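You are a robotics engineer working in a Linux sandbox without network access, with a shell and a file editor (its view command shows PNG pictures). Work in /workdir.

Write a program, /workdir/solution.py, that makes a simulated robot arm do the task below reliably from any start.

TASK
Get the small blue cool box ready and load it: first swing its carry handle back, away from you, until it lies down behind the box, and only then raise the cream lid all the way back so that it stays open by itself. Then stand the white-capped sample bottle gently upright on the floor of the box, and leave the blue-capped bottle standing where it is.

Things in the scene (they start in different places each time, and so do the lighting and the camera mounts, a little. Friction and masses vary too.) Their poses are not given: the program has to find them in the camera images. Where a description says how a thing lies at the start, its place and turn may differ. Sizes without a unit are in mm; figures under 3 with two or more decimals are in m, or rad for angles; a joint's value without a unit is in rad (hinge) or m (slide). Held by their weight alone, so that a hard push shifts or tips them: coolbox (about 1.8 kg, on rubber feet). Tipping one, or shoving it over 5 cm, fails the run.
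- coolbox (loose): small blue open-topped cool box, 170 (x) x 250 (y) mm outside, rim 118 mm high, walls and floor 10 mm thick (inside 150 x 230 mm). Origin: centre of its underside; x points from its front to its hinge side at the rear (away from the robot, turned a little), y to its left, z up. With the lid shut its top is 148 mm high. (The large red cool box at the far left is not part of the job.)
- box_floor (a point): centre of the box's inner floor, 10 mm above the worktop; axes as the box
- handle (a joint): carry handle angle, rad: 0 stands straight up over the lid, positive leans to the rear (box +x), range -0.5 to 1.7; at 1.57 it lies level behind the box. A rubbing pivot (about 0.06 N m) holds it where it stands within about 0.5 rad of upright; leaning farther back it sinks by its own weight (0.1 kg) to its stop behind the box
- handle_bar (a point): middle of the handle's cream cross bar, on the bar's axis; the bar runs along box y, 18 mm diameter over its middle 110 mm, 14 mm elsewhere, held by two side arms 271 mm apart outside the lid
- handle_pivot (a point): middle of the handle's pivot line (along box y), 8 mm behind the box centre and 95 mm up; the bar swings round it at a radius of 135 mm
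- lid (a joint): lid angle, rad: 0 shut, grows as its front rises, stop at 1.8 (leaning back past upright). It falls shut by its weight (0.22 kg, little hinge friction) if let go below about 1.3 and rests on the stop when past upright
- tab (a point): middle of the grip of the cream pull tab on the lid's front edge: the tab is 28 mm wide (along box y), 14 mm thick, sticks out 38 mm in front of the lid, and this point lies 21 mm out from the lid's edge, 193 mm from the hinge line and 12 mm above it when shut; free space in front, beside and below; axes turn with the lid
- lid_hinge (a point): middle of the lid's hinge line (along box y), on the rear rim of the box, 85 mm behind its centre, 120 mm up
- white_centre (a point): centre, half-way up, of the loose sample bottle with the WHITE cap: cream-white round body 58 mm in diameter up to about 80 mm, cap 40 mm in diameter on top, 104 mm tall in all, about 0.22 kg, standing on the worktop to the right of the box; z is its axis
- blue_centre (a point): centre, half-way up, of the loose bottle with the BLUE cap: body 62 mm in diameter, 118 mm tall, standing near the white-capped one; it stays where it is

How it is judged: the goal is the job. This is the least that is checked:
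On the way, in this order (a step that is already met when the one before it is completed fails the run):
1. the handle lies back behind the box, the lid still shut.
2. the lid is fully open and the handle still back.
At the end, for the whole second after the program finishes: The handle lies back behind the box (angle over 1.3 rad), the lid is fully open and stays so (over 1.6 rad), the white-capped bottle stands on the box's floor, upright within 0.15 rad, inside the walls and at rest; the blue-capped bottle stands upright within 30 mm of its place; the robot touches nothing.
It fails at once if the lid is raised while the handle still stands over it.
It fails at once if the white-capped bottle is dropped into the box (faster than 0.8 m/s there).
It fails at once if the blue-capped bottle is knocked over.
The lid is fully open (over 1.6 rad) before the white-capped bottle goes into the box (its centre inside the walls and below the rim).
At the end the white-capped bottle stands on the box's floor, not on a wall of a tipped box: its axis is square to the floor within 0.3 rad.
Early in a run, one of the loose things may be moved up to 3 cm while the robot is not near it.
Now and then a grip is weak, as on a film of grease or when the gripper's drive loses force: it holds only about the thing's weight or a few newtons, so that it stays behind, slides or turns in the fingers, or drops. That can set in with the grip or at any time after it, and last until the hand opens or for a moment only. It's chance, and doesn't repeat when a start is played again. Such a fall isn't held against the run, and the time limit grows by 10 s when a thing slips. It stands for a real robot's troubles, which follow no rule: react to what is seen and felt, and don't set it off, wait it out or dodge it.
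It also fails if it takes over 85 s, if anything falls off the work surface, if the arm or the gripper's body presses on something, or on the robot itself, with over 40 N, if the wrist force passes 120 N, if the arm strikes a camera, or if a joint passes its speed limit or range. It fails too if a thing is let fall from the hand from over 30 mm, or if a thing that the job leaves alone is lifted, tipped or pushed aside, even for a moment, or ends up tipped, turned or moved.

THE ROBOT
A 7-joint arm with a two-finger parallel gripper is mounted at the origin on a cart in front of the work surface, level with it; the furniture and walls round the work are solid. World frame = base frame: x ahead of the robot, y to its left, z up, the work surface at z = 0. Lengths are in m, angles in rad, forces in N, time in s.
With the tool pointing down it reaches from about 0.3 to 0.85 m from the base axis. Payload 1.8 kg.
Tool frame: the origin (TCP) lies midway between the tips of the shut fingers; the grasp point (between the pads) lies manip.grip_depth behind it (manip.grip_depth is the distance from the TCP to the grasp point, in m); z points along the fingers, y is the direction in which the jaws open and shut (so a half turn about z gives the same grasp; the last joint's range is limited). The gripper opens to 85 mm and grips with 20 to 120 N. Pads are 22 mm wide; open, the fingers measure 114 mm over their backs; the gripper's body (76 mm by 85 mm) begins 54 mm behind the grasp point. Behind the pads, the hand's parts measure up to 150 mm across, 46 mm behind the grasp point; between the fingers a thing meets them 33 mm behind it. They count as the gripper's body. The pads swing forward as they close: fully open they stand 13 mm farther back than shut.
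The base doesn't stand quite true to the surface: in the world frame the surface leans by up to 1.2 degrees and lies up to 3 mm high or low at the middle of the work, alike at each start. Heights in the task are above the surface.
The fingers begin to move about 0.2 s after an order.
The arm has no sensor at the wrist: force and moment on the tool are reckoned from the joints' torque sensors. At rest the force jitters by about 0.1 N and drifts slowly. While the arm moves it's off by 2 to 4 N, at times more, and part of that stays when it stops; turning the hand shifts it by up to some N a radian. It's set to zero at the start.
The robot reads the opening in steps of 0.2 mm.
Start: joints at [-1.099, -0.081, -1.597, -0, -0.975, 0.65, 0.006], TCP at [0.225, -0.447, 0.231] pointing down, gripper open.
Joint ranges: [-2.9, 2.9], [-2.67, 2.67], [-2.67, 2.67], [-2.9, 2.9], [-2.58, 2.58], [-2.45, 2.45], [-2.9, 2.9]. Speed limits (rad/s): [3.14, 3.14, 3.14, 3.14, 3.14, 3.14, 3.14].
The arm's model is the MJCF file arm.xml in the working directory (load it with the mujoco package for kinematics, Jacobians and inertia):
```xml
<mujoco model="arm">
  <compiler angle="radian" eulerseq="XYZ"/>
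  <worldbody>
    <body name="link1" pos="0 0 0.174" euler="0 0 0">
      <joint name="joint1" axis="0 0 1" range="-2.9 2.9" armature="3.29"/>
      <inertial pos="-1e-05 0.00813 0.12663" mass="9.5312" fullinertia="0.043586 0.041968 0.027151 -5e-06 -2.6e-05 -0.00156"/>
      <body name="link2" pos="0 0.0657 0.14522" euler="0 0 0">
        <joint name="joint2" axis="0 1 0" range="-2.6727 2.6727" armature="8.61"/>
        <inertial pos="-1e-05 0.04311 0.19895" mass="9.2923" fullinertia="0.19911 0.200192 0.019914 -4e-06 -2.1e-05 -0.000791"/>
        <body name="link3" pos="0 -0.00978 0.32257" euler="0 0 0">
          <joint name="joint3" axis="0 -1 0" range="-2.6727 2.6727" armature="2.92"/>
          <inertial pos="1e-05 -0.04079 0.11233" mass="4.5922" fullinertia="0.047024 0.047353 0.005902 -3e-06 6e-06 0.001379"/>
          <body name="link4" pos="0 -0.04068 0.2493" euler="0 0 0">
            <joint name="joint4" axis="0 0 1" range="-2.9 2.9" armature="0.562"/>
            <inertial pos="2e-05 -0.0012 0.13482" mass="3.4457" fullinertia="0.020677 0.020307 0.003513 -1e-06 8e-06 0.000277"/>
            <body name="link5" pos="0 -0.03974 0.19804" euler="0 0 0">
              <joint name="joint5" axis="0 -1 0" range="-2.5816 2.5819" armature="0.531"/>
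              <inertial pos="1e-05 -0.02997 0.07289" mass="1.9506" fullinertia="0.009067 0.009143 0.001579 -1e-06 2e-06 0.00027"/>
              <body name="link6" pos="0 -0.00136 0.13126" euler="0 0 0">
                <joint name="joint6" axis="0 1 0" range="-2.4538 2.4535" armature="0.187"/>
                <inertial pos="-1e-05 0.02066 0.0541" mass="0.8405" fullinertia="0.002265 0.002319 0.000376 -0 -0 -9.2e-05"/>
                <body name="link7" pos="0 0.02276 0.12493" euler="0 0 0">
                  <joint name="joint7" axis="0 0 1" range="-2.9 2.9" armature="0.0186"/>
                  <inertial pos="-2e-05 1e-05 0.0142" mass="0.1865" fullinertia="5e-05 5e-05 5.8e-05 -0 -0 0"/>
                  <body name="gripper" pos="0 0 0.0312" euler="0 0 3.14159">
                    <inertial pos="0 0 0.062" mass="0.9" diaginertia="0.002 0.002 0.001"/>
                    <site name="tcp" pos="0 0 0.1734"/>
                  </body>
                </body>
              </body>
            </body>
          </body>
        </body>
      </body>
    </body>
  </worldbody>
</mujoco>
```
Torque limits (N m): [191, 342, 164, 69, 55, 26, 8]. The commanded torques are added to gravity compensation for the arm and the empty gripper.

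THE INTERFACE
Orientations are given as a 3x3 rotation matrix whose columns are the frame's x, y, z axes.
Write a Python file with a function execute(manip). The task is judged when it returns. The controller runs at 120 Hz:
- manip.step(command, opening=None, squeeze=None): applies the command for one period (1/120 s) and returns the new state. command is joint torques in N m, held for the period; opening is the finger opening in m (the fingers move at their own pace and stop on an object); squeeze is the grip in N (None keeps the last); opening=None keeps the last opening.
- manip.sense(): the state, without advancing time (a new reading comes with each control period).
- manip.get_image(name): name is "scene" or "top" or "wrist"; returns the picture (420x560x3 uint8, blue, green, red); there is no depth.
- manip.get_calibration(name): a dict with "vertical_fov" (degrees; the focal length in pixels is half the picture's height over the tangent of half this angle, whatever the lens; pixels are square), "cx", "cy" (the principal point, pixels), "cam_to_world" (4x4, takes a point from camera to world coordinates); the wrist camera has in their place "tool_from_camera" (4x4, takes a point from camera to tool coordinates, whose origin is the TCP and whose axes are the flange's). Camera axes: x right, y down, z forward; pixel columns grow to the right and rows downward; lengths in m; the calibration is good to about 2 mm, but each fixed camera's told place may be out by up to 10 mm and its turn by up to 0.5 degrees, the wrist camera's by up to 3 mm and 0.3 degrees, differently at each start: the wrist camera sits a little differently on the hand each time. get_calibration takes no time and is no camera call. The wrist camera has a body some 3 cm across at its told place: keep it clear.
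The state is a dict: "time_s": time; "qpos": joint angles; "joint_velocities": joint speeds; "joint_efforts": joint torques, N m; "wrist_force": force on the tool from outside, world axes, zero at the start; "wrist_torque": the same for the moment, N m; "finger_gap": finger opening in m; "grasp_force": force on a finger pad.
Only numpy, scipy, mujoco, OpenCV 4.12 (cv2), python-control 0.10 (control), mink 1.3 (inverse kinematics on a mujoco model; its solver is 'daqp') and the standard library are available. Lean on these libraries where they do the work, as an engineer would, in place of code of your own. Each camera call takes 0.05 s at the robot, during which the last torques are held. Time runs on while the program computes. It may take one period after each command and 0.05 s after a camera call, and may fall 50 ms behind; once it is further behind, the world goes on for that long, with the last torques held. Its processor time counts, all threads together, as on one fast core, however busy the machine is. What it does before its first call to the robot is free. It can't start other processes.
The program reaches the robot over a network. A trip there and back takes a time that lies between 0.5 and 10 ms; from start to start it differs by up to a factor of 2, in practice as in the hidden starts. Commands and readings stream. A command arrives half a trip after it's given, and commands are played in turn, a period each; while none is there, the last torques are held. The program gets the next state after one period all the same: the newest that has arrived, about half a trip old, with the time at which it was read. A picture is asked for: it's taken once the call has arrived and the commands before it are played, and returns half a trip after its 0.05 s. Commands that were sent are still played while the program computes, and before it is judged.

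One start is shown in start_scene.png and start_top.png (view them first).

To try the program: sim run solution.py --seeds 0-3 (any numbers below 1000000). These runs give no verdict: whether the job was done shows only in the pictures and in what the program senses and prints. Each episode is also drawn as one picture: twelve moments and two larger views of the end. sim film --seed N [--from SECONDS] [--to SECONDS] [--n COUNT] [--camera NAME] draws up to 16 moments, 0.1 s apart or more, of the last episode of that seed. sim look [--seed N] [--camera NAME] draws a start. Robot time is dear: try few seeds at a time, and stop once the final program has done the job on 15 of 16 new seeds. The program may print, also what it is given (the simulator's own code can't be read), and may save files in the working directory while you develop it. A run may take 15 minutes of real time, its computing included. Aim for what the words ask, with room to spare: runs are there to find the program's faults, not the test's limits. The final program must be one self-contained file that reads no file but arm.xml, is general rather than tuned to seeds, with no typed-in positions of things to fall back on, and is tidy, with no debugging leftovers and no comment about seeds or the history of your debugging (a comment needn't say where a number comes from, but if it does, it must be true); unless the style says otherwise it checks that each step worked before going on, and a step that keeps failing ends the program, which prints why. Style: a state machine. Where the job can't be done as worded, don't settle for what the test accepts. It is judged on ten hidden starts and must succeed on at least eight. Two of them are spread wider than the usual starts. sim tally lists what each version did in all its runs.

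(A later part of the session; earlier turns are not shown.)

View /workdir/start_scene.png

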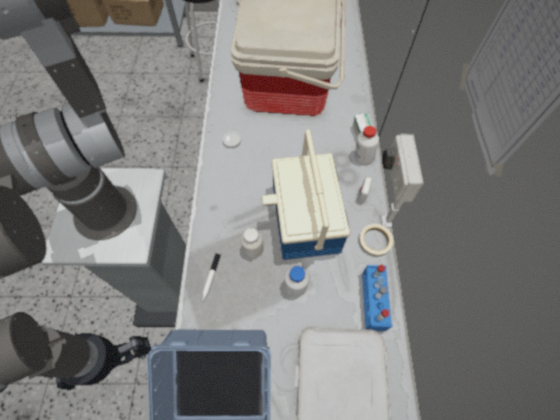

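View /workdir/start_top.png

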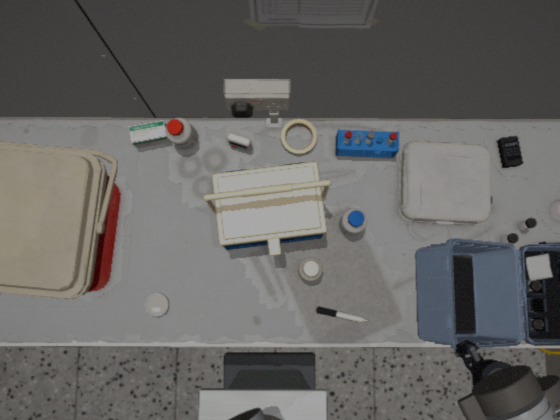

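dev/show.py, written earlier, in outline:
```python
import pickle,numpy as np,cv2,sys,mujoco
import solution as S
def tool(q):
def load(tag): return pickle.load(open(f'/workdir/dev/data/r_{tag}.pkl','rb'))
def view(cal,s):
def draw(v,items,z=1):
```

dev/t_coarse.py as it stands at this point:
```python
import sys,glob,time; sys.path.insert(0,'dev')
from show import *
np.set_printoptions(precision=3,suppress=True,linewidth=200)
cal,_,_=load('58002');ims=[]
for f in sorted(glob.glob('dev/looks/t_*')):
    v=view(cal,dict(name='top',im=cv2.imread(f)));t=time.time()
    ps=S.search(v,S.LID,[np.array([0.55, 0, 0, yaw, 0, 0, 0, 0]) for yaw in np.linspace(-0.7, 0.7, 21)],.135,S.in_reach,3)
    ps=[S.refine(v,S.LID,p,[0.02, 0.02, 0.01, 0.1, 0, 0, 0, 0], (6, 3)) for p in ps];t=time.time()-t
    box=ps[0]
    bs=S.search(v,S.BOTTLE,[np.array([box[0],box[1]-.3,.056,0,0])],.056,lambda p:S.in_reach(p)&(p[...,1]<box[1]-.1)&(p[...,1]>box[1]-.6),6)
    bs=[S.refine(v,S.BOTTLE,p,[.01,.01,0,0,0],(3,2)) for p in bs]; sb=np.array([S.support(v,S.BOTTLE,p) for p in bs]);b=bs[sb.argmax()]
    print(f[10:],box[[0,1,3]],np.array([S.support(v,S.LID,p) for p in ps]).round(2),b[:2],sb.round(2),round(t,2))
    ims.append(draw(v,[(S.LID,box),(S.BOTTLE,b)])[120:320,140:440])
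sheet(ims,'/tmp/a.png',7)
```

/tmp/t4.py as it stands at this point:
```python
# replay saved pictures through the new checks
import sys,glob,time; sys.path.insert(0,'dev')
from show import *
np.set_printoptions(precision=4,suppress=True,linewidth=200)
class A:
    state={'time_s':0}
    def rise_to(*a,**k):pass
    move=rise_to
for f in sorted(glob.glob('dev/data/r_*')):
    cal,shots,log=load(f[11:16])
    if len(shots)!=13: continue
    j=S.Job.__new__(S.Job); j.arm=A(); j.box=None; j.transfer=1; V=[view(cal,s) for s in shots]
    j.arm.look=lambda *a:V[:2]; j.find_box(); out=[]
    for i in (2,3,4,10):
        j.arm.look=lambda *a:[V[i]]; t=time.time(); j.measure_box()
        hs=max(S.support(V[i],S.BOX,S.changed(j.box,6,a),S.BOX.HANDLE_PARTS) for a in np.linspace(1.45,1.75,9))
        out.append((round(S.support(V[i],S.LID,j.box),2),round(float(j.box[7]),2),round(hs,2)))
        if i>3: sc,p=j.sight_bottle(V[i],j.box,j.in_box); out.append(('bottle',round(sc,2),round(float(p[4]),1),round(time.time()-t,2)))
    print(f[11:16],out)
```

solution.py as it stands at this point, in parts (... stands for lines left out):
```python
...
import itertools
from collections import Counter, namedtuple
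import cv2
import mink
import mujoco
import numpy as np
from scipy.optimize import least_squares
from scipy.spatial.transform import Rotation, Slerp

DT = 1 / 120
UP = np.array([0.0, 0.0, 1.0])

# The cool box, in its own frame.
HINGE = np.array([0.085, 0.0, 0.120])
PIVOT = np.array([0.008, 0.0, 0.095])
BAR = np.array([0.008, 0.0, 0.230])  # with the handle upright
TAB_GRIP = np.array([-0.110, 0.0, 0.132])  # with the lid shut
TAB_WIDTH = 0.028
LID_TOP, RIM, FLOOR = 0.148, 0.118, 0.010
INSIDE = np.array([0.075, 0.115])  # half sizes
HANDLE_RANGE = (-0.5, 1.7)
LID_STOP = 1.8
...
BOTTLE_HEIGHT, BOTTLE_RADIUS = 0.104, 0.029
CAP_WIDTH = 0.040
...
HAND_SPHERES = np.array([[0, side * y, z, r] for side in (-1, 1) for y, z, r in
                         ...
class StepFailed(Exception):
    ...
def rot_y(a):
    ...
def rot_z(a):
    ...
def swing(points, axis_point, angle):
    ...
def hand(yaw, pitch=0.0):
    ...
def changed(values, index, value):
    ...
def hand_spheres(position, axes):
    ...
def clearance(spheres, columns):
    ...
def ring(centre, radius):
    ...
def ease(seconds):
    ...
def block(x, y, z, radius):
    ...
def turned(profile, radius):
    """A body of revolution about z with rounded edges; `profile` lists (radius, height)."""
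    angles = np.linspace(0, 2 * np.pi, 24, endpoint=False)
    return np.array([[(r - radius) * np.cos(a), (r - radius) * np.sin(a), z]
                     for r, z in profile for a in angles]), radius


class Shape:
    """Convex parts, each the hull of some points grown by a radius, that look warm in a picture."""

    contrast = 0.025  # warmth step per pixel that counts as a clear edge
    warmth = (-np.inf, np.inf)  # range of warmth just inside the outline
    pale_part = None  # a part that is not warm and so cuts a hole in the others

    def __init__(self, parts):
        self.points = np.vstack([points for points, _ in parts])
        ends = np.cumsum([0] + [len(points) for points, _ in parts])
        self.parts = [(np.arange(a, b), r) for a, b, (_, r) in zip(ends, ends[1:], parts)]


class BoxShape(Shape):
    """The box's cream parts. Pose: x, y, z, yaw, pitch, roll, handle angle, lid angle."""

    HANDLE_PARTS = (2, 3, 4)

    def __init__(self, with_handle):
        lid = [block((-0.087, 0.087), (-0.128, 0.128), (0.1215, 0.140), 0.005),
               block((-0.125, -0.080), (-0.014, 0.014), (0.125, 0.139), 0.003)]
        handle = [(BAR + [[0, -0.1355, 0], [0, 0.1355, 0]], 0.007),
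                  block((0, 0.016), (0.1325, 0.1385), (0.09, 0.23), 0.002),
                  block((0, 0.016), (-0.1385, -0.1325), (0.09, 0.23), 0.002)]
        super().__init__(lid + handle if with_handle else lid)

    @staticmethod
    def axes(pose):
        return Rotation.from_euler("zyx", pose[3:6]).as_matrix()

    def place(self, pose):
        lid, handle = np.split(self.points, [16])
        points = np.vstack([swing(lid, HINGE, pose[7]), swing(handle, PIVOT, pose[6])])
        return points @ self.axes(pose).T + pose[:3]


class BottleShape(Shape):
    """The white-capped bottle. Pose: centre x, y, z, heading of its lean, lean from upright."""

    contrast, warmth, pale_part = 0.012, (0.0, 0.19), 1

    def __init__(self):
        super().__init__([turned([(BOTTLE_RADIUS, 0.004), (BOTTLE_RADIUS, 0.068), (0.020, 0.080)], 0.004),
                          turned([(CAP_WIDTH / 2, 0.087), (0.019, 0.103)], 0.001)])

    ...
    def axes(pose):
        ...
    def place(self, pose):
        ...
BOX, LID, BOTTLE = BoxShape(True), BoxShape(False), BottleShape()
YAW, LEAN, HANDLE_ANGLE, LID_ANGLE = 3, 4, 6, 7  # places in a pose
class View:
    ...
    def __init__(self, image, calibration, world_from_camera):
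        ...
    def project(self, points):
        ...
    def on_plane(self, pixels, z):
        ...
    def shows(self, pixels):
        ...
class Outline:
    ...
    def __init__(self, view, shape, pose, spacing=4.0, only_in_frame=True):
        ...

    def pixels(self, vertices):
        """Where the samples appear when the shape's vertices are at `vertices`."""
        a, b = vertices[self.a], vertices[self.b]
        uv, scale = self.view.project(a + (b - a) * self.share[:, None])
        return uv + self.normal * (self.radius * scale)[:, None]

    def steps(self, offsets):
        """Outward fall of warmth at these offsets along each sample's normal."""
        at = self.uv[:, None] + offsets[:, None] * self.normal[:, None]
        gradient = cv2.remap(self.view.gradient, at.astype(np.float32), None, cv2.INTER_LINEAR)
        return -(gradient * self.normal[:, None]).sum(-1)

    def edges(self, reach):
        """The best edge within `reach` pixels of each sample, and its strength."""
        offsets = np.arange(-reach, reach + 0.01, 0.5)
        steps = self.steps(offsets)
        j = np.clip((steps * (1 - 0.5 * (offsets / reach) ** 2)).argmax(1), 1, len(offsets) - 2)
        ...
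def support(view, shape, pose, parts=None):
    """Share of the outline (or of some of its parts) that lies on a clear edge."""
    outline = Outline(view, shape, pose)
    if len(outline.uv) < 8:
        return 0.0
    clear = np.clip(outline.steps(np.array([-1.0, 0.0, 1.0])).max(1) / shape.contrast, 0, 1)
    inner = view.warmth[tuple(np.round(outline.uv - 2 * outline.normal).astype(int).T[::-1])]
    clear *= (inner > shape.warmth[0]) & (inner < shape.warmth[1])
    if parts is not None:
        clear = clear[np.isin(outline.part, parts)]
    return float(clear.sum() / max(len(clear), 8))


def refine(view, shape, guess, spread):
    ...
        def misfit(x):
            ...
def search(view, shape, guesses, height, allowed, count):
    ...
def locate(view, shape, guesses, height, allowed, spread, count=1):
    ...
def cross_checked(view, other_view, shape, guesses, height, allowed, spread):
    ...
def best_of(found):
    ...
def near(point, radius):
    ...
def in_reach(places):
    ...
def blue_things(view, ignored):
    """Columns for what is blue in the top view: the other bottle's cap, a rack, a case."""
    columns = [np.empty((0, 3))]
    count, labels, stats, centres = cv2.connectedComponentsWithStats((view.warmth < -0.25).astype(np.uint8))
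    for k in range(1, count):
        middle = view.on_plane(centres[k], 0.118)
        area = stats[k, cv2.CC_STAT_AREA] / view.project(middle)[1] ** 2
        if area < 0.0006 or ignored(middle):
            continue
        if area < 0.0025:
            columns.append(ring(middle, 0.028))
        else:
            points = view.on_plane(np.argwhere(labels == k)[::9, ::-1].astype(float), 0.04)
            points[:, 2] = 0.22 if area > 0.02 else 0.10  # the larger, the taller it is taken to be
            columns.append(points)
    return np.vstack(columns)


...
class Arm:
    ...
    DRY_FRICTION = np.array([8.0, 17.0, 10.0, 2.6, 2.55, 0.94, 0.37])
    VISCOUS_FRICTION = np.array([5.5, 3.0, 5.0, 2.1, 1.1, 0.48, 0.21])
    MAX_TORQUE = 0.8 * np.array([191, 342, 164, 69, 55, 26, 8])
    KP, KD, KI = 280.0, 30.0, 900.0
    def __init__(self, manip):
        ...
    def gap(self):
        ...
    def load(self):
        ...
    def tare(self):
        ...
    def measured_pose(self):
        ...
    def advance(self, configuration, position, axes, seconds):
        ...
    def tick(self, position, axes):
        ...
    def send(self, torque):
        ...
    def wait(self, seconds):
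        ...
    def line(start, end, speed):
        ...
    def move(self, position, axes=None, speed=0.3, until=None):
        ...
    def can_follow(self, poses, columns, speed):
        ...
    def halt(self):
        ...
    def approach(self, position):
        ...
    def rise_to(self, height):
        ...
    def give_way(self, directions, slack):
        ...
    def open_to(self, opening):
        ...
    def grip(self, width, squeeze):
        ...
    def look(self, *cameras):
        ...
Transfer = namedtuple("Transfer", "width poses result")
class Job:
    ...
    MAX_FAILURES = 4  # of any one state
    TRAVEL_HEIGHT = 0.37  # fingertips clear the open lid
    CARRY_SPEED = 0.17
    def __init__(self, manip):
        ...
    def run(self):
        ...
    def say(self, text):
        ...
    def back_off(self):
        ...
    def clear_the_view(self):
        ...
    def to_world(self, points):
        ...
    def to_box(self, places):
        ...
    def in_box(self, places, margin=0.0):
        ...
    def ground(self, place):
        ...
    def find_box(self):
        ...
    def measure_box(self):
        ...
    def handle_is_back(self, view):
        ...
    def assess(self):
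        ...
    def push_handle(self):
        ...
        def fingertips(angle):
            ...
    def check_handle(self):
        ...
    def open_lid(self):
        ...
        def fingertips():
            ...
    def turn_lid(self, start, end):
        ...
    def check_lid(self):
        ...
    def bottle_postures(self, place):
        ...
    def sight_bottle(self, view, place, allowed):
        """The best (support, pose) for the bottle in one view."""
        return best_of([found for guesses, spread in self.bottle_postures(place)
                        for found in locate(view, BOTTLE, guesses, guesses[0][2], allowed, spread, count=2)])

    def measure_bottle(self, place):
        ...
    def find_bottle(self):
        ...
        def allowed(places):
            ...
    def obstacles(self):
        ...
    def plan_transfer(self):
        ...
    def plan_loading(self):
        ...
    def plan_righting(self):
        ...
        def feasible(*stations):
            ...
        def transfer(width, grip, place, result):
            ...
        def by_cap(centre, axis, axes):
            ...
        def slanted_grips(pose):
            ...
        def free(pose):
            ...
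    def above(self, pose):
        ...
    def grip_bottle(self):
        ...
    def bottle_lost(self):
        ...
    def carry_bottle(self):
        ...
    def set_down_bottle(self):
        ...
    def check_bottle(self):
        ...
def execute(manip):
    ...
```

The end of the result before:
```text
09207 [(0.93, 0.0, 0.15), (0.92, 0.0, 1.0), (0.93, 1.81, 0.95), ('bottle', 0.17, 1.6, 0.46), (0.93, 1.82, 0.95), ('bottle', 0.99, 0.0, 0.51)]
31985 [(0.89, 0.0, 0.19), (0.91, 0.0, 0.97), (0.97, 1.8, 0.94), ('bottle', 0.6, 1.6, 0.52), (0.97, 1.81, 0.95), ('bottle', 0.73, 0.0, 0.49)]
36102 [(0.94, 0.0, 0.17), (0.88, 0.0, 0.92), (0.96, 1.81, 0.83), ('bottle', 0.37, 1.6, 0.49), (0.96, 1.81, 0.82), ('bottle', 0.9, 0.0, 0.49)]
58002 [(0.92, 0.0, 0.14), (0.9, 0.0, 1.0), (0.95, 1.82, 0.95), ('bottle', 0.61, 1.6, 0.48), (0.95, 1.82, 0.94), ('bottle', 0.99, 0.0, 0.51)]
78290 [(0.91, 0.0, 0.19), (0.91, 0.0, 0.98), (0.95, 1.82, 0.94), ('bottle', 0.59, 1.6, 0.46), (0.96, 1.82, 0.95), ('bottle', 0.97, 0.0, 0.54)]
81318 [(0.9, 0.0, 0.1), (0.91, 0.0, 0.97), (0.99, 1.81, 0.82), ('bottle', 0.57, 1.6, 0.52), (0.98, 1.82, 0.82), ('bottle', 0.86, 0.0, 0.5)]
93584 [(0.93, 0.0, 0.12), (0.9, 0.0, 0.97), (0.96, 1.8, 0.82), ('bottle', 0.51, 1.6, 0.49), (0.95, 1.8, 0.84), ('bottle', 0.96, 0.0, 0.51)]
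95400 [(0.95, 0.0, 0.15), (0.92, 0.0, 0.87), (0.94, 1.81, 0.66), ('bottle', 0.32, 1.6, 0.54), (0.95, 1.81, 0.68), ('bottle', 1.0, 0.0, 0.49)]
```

```bash
cd /workdir; cat > /tmp/t5.py <<'E'
import sys,glob,time; sys.path.insert(0,'dev')
from show import *
ims=[];ws=[]
for tag,i in [('31985',4),('31985',10),('31985',9),('58002',4),('81318',10),('81318',9)]:
    cal,shots,log=load(tag);j=S.Job.__new__(S.Job);j.box=shots[7]['box'];j.transfer=1;v=view(cal,shots[i])
    sc,p=j.sight_bottle(v,j.box,j.in_box);print(sc,p,j.to_box(p))
    c=lambda im:im[200:700,300:860]
    ims.append(c(draw(v,[(S.BOTTLE,p)],2)));v.im=cv2.cvtColor(np.clip(110+1000*v.warmth,0,255).astype(np.uint8),cv2.COLOR_GRAY2BGR);ws.append(c(draw(v,[],2)))
sheet(ims[:3]+ws[:3]+ims[3:]+ws[3:],'/tmp/a.png',3)
E
python /tmp/t5.py
```

View /tmp/a.png

```text
0.6032281381732906 [ 0.65352139 -0.07466156  0.04013562  1.68985202  1.57079633] [ 0.05170601 -0.07502116]
0.7292619806800148 [ 0.58380668 -0.00504794  0.06313562  0.          0.        ] [-0.00883543  0.00270226]
0.5499703911452358 [ 0.58316644 -0.00333067  0.06313562  0.          0.        ] [-0.00925772  0.00448568]
0.612799513707961 [ 0.62581726 -0.00863739  0.03862994  1.38369091  1.57079633] [ 0.05207081 -0.07585752]
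0.8650808781424137 [0.50914834 0.09681392 0.06343253 0.         0.        ] [-0.00934891  0.00458861]
0.6650818547721389 [0.50734384 0.0961333  0.06343253 0.         0.        ] [-0.01121733  0.00411064]
```

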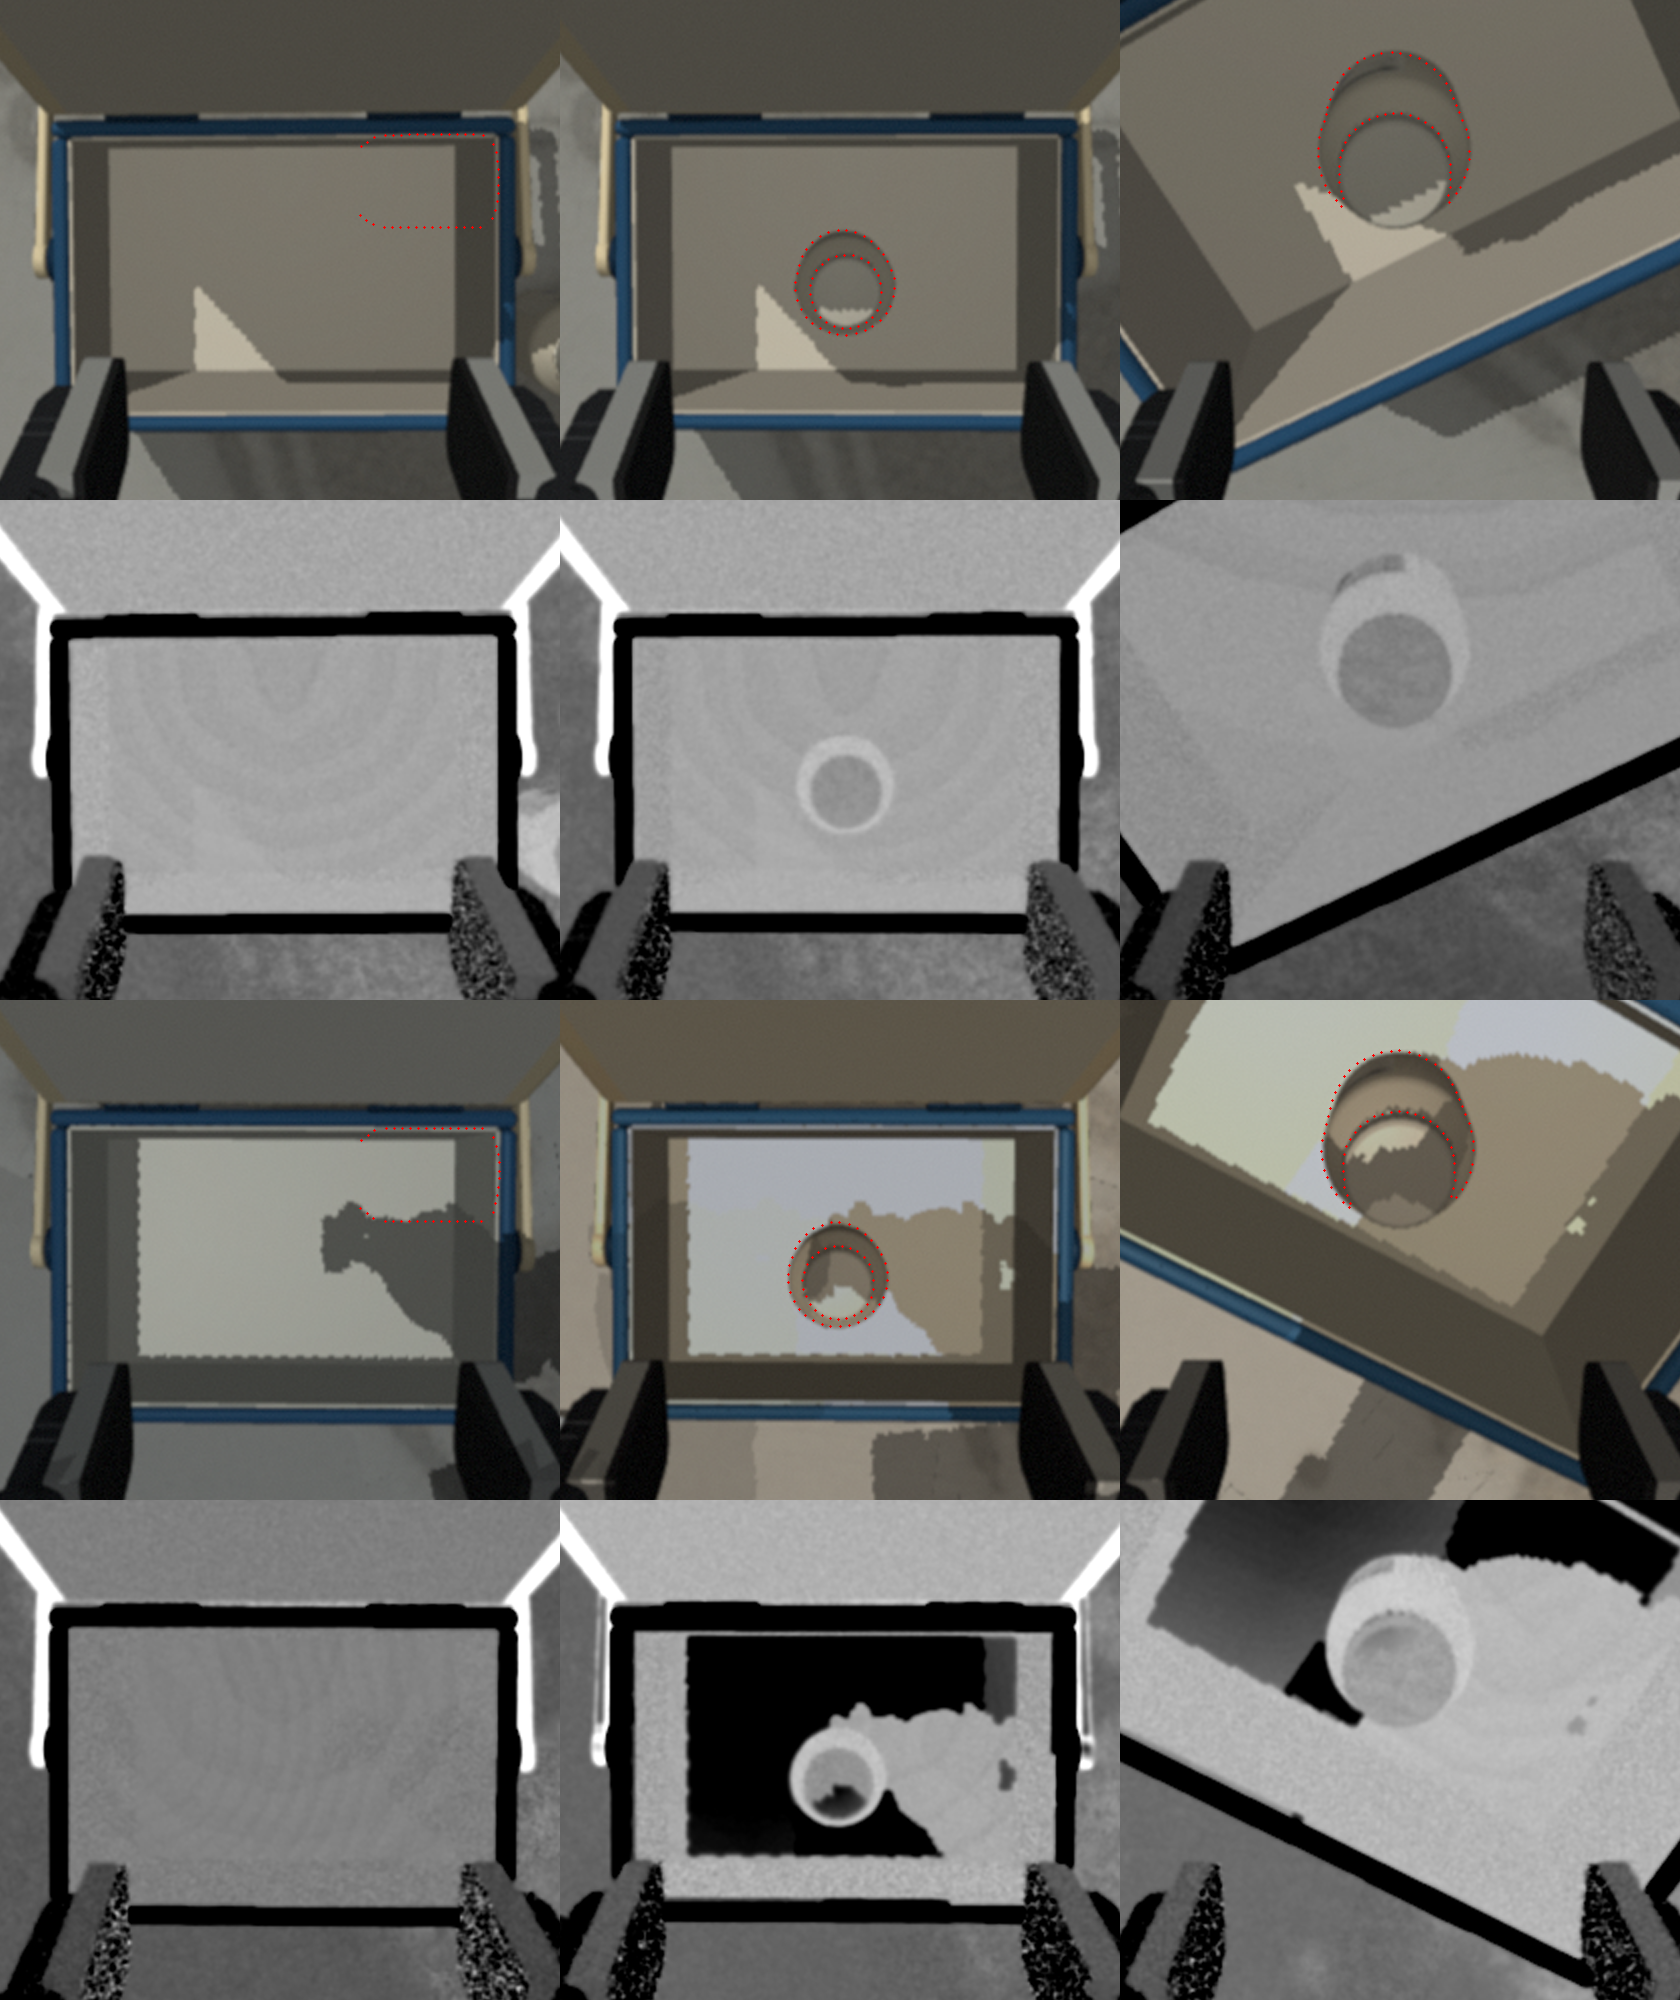

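```bash
cd /workdir; python - <<'E'
s=open('solution.py').read()
def rep(a,b):
    global s
    assert s.count(a)==1,a
    s=s.replace(a,b)
rep('''    warmth = (-np.inf, np.inf)  # range of warmth just inside the outline
''','''    warmth = (-np.inf, np.inf)  # range of warmth believable on either side of the outline
''')
rep("0.012, (0.0, 0.19), 1","0.010, (BLUE, 0.2), 1")
rep('''    inner = view.warmth[tuple(np.round(outline.uv - 2 * outline.normal).astype(int).T[::-1])]
    clear *= (inner > shape.warmth[0]) & (inner < shape.warmth[1])
''','''    beside = outline.sample(view.warmth, np.array([-2.0, 3.0]))
    clear *= np.all((beside > shape.warmth[0]) & (beside < shape.warmth[1]), axis=1)
''')
rep('''    def steps(self, offsets):
        """Outward fall of warmth at these offsets along each sample's normal."""
        at = self.uv[:, None] + offsets[:, None] * self.normal[:, None]
        gradient = cv2.remap(self.view.gradient, at.astype(np.float32), None, cv2.INTER_LINEAR)
        return -(gradient * self.normal[:, None]).sum(-1)
''','''    def sample(self, image, offsets):
        """The image's values at these offsets along each sample's outward normal."""
        at = self.uv[:, None] + offsets[:, None] * self.normal[:, None]
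        return cv2.remap(image, at.astype(np.float32), None, cv2.INTER_LINEAR)

    def steps(self, offsets):
        """Outward fall of warmth at these offsets."""
        return -(self.sample(self.view.gradient, offsets) * self.normal[:, None]).sum(-1)
''')
rep("view.warmth < -0.25","view.warmth < BLUE")
rep("UP = np.array([0.0, 0.0, 1.0])\n","UP = np.array([0.0, 0.0, 1.0])\nBLUE = -0.25  # warmth (see View) below which a pixel is blue\n")
rep('''        return best_of([found for guesses, spread in self.bottle_postures(place)
                        for found in locate(view, BOTTLE, guesses, guesses[0][2], allowed, spread, count=2)])
''','''        def possible(pose):
            return not self.in_box(pose) or np.all(self.in_box(BOTTLE.place(pose), 0.002))

        return best_of([found for guesses, spread in self.bottle_postures(place)
                        for found in locate(view, BOTTLE, guesses, guesses[0][2], allowed, spread, count=2)
                        if possible(found[1])])
''')
open('solution.py','w').write(s)
E
sed -i 's/round(float(p\[4\]),1)/None if p is None else round(float(p[4]),1)/' /tmp/t4.py; python /tmp/t4.py
sed -i 's/,(3,2))/)/; s/, (6, 3))/)/' dev/t_coarse.py; python dev/t_coarse.py | awk '{print}' | cut -c1-130
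cat > /tmp/t6.py <<'E'
import sys,glob,time; sys.path.insert(0,'dev')
from show import *
for f in sorted(glob.glob('dev/data/r_*')):
    cal,shots,log=load(f[11:16])
    if len(shots)!=13: continue
    j=S.Job.__new__(S.Job);j.box=shots[7]['box'];j.transfer=1;b=shots[8]['bottle'];v=view(cal,shots[7])
    print([[round(s,2) for s,_ in S.locate(v,S.BOTTLE,g,g[0][2],S.near(b,.06),sp,2)] for g,sp in j.bottle_postures(b)],end=' ')
    top,sc=view(cal,shots[5]),view(cal,shots[6])
    print([[round(s,2) for s,_ in S.cross_checked(top,sc,S.BOTTLE,g,g[0][2],lambda p:S.in_reach(p)&~j.in_box(p,.02)&(j.to_box(p)[...,1]<.2),sp)] for g,sp in j.bottle_postures(b)])
E
python /tmp/t6.py
```

```text
09207 [(0.93, 0.0, 0.15), (0.92, 0.0, 1.0), (0.93, 1.81, 0.95), ('bottle', 0.15, 0.0, 0.5), (0.93, 1.82, 0.95), ('bottle', 1.0, 0.0, 0.53)]
31985 [(0.89, 0.0, 0.19), (0.91, 0.0, 0.97), (0.97, 1.8, 0.94), ('bottle', 0.17, 0.0, 0.52), (0.97, 1.81, 0.95), ('bottle', 0.8, 0.0, 0.48)]
36102 [(0.94, 0.0, 0.17), (0.88, 0.0, 0.92), (0.96, 1.81, 0.83), ('bottle', 0.0, None, 0.49), (0.96, 1.81, 0.82), ('bottle', 0.96, 0.0, 0.46)]
58002 [(0.92, 0.0, 0.14), (0.9, 0.0, 1.0), (0.95, 1.82, 0.95), ('bottle', 0.0, None, 0.52), (0.95, 1.82, 0.94), ('bottle', 1.0, 0.0, 0.51)]
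78290 [(0.91, 0.0, 0.19), (0.91, 0.0, 0.98), (0.95, 1.82, 0.94), ('bottle', 0.2, 0.0, 0.5), (0.96, 1.82, 0.95), ('bottle', 1.0, 0.0, 0.51)]
81318 [(0.9, 0.0, 0.1), (0.91, 0.0, 0.97), (0.99, 1.81, 0.82), ('bottle', 0.0, None, 0.53), (0.98, 1.82, 0.82), ('bottle', 0.97, 0.0, 0.52)]
93584 [(0.93, 0.0, 0.12), (0.9, 0.0, 0.97), (0.96, 1.8, 0.82), ('bottle', 0.0, None, 0.52), (0.95, 1.8, 0.84), ('bottle', 0.99, 0.0, 0.48)]
95400 [(0.95, 0.0, 0.15), (0.92, 0.0, 0.87), (0.94, 1.81, 0.66), ('bottle', 0.0, None, 0.54), (0.95, 1.81, 0.68), ('bottle', 1.0, 0.0, 0.51)]
t_10.png [ 0.558  0.113 -0.111] [0.96 0.5  0.58] [ 0.533 -0.269] [0.99 0.47 0.56 0.65 0.58 0.52] 0.18
t_11.png [ 0.588  0.079 -0.198] [0.96 0.6  0.5 ] [ 0.555 -0.244] [0.97 0.43 0.52 0.45 0.55 0.53] 0.16
t_12.png [ 0.553  0.182 -0.155] [0.96 0.57 0.66] [ 0.686 -0.141] [0.96 0.6  0.61 0.1  0.4  0.11] 0.17
t_13.png [ 0.601  0.171 -0.075] [0.97 0.54 0.6 ] [ 0.461 -0.156] [1.   0.49 0.53 0.61 0.58 0.47] 0.15
t_14.png [0.549 0.166 0.171] [0.94 0.52 0.49] [ 0.656 -0.088] [0.97 0.69 0.69 0.04 0.42 0.11] 0.16
t_20.png [0.551 0.046 0.028] [0.96 0.53 0.5 ] [ 0.647 -0.24 ] [0.91 0.61 0.17 0.55 0.34 0.55] 0.17
t_21.png [ 0.534  0.038 -0.187] [0.95 0.52 0.63] [ 0.47  -0.171] [0.99 0.54 0.61 0.57 0.52 0.53] 0.15
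t_22.png [0.528 0.119 0.05 ] [0.82 0.62 0.6 ] [ 0.557 -0.283] [1.   0.65 0.65 0.1  0.58 0.48] 0.17
t_23.png [ 0.622  0.203 -0.182] [0.97 0.52 0.53] [ 0.678 -0.177] [0.99 0.71 0.24 0.64 0.24 0.27] 0.16
t_24.png [0.604 0.05  0.003] [0.64 0.43 0.45] [ 0.455 -0.236] [1.   0.54 0.56 0.59 0.49 0.46] 0.17
t_25.png [ 0.578  0.049 -0.069] [0.93 0.55 0.56] [ 0.539 -0.222] [0.96 0.41 0.7  0.63 0.51 0.56] 0.15
t_26.png [0.594 0.13  0.09 ] [0.93 0.52 0.52] [ 0.663 -0.141] [0.96 0.65 0.58 0.4  0.04 0.38] 0.17
t_27.png [ 0.555  0.148 -0.089] [0.96 0.64 0.5 ] [ 0.608 -0.139] [0.95 0.59 0.65 0.7  0.55 0.55] 0.16
t_28.png [ 0.602  0.046 -0.161] [0.92 0.65 0.56] [ 0.48  -0.147] [0.99 0.54 0.59 0.46 0.63 0.56] 0.15
t_29.png [ 0.562  0.019 -0.092] [0.94 0.53 0.54] [ 0.396 -0.232] [0.98 0.33 0.51 0.54 0.62 0.54] 0.15
t_3.png [0.552 0.118 0.05 ] [0.95 0.58 0.46] [ 0.522 -0.18 ] [1.   0.51 0.55 0.54 0.59 0.47] 0.16
t_30.png [0.613 0.189 0.022] [0.95 0.57 0.48] [ 0.565 -0.235] [0.95 0.55 0.61 0.67 0.48 0.45] 0.17
t_31.png [ 0.616  0.106 -0.015] [0.88 0.56 0.61] [ 0.649 -0.164] [0.99 0.67 0.6  0.17 0.6  0.48] 0.17
t_32.png [ 0.558  0.219 -0.066] [0.91 0.59 0.53] [ 0.525 -0.078] [1.   0.41 0.65 0.58 0.62 0.5 ] 0.18
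t_33.png [ 0.545  0.126 -0.09 ] [0.95 0.64 0.53] [ 0.458 -0.233] [0.99 0.33 0.61 0.54 0.65 0.61] 0.16
t_34.png [0.53  0.205 0.09 ] [0.95 0.58 0.56] [ 0.582 -0.217] [1.   0.65 0.59 0.09 0.63 0.54] 0.17
t_35.png [0.599 0.004 0.175] [0.94 0.55 0.54] [ 0.666 -0.175] [0.91 0.4  0.36 0.58 0.47 0.09] 0.17
t_36.png [ 0.528  0.114 -0.032] [0.93 0.55 0.55] [ 0.594 -0.232] [1.   0.74 0.65 0.13 0.65 0.47] 0.15
t_37.png [0.567 0.126 0.066] [0.96 0.62 0.63] [ 0.512 -0.295] [0.96 0.45 0.58 0.57 0.57 0.54] 0.16
t_38.png [0.56  0.098 0.054] [0.91 0.59 0.67] [ 0.622 -0.227] [0.98 0.55 0.14 0.67 0.68 0.42] 0.17
t_39.png [ 0.551  0.103 -0.059] [0.92 0.63 0.66] [ 0.636 -0.147] [0.99 0.74 0.65 0.54 0.16 0.51] 0.18
t_4.png [ 0.585  0.082 -0.138] [0.84 0.5  0.5 ] [ 0.562 -0.27 ] [1.   0.45 0.51 0.65 0.63 0.38] 0.16
t_40.png [ 0.545  0.054 -0.199] [0.94 0.54 0.53] [ 0.597 -0.149] [0.94 0.65 0.61 0.41 0.59 0.48] 0.17
t_41.png [0.575 0.127 0.123] [0.93 0.53 0.65] [ 0.653 -0.163] [0.97 0.61 0.61 0.1  0.41 0.53] 0.16
t_42.png [0.565 0.131 0.051] [0.87 0.53 0.59] [ 0.593 -0.105] [1.   0.57 0.64 0.08 0.75 0.68] 0.17
t_43.png [0.576 0.137 0.16 ] [0.93 0.68 0.63] [ 0.637 -0.081] [0.99 0.6  0.56 0.1  0.61 0.48] 0.15
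t_44.png [0.594 0.101 0.2  ] [0.96 0.54 0.53] [ 0.523 -0.256] [1.   0.46 0.64 0.57 0.41 0.57] 0.17
t_45.png [0.601 0.045 0.139] [0.95 0.51 0.56] [ 0.568 -0.162] [0.98 0.44 0.64 0.69 0.7  0.53] 0.17
t_46.png [0.62  0.149 0.066] [0.92 0.63 0.69] [ 0.475 -0.183] [1.   0.53 0.66 0.66 0.69 0.46] 0.16
t_47.png [ 0.557  0.197 -0.127] [0.96 0.63 0.59] [ 0.682 -0.116] [0.96 0.18 0.56 0.56 0.65 0.55] 0.17
t_48.png [0.567 0.081 0.103] [0.93 0.53 0.65] [ 0.536 -0.158] [1.   0.57 0.63 0.67 0.73 0.65] 0.16
t_49.png [0.588 0.064 0.023] [0.95 0.53 0.63] [ 0.529 -0.237] [0.93 0.48 0.64 0.6  0.54 0.53] 0.15
t_5.png [ 0.587  0.062 -0.068] [0.7  0.45 0.53] [ 0.473 -0.183] [1.   0.47 0.55 0.38 0.53 0.63] 0.15
t_50.png [0.561 0.073 0.175] [0.96 0.54 0.59] [ 0.594 -0.22 ] [0.96 0.52 0.57 0.62 0.6  0.53] 0.17
t_51.png [ 0.612  0.089 -0.127] [0.82 0.69 0.67] [ 0.579 -0.131] [1.   0.5  0.6  0.65 0.58 0.58] 0.16
t_52.png [ 0.568  0.186 -0.188] [0.95 0.52 0.57] [ 0.48  -0.157] [1.   0.39 0.61 0.59 0.71 0.54] 0.16
t_53.png [0.604 0.183 0.16 ] [0.96 0.58 0.53] [ 0.538 -0.318] [0.98 0.5  0.64 0.56 0.49 0.43] 0.16
t_54.png [0.611 0.15  0.031] [0.88 0.5  0.6 ] [ 0.58  -0.271] [0.97 0.45 0.59 0.57 0.51 0.74] 0.15
t_55.png [ 0.559  0.143 -0.088] [0.96 0.62 0.54] [ 0.496 -0.075] [1.   0.46 0.65 0.65 0.55 0.35] 0.15
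t_6.png [ 0.582  0.137 -0.07 ] [0.8  0.59 0.57] [ 0.554 -0.161] [1.   0.58 0.66 0.76 0.1  0.48] 0.14
t_7.png [ 0.582  0.146 -0.091] [0.97 0.62 0.53] [ 0.64 -0.11] [0.97 0.55 0.23 0.58 0.69 0.42] 0.16
t_8.png [0.526 0.113 0.144] [0.7  0.48 0.5 ] [ 0.495 -0.194] [1.   0.52 0.61 0.67 0.47 0.47] 0.15
t_9.png [0.581 0.117 0.1  ] [0.87 0.54 0.51] [ 0.578 -0.169] [1.   0.69 0.1  0.67 0.61 0.6 ] 0.17
[[0.98, 0.18], [0.49, 0.45], [0.54, 0.45]] [[0.98, 0.25, 0.25], [0.5, 0.84, 0.47], [0.77, 0.44, 0.41]]
[[0.87, 0.21], [0.31, 0.29], [0.45, 0.29]] [[0.31, 0.19, 0.32], [0.5, 0.41, 0.61], [0.44, 0.37, 0.36]]
[[0.99, 0.22], [0.45, 0.43], [0.48, 0.46]] [[0.99, 0.42, 0.61], [0.48, 0.81, 0.78], [0.44, 0.7, 0.8]]
[[0.99, 0.2], [0.44, 0.41], [0.43, 0.42]] [[0.93, 0.27, 0.41], [0.5, 0.66, 0.64], [0.7, 0.43, 0.56]]
[[0.99, 0.21], [0.31, 0.47], [0.46, 0.45]] [[0.92, 0.61, 0.12], [0.5, 0.68, 0.41], [0.69, 0.42, 0.73]]
[[0.94, 0.14], [0.41, 0.43], [0.46, 0.44]] [[0.96, 0.4, 0.54], [0.54, 0.78, 0.23], [0.56, 0.62, 0.42]]
[[0.99, 0.18], [0.47, 0.35], [0.47, 0.42]] [[0.95, 0.4, 0.57], [0.47, 0.78, 0.31], [0.54, 0.78, 0.33]]
[[0.99, 0.17], [0.47, 0.37], [0.45, 0.38]] [[0.97, 0.46, 0.43], [0.44, 0.58, 0.58], [0.31, 0.8, 0.53]]
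```

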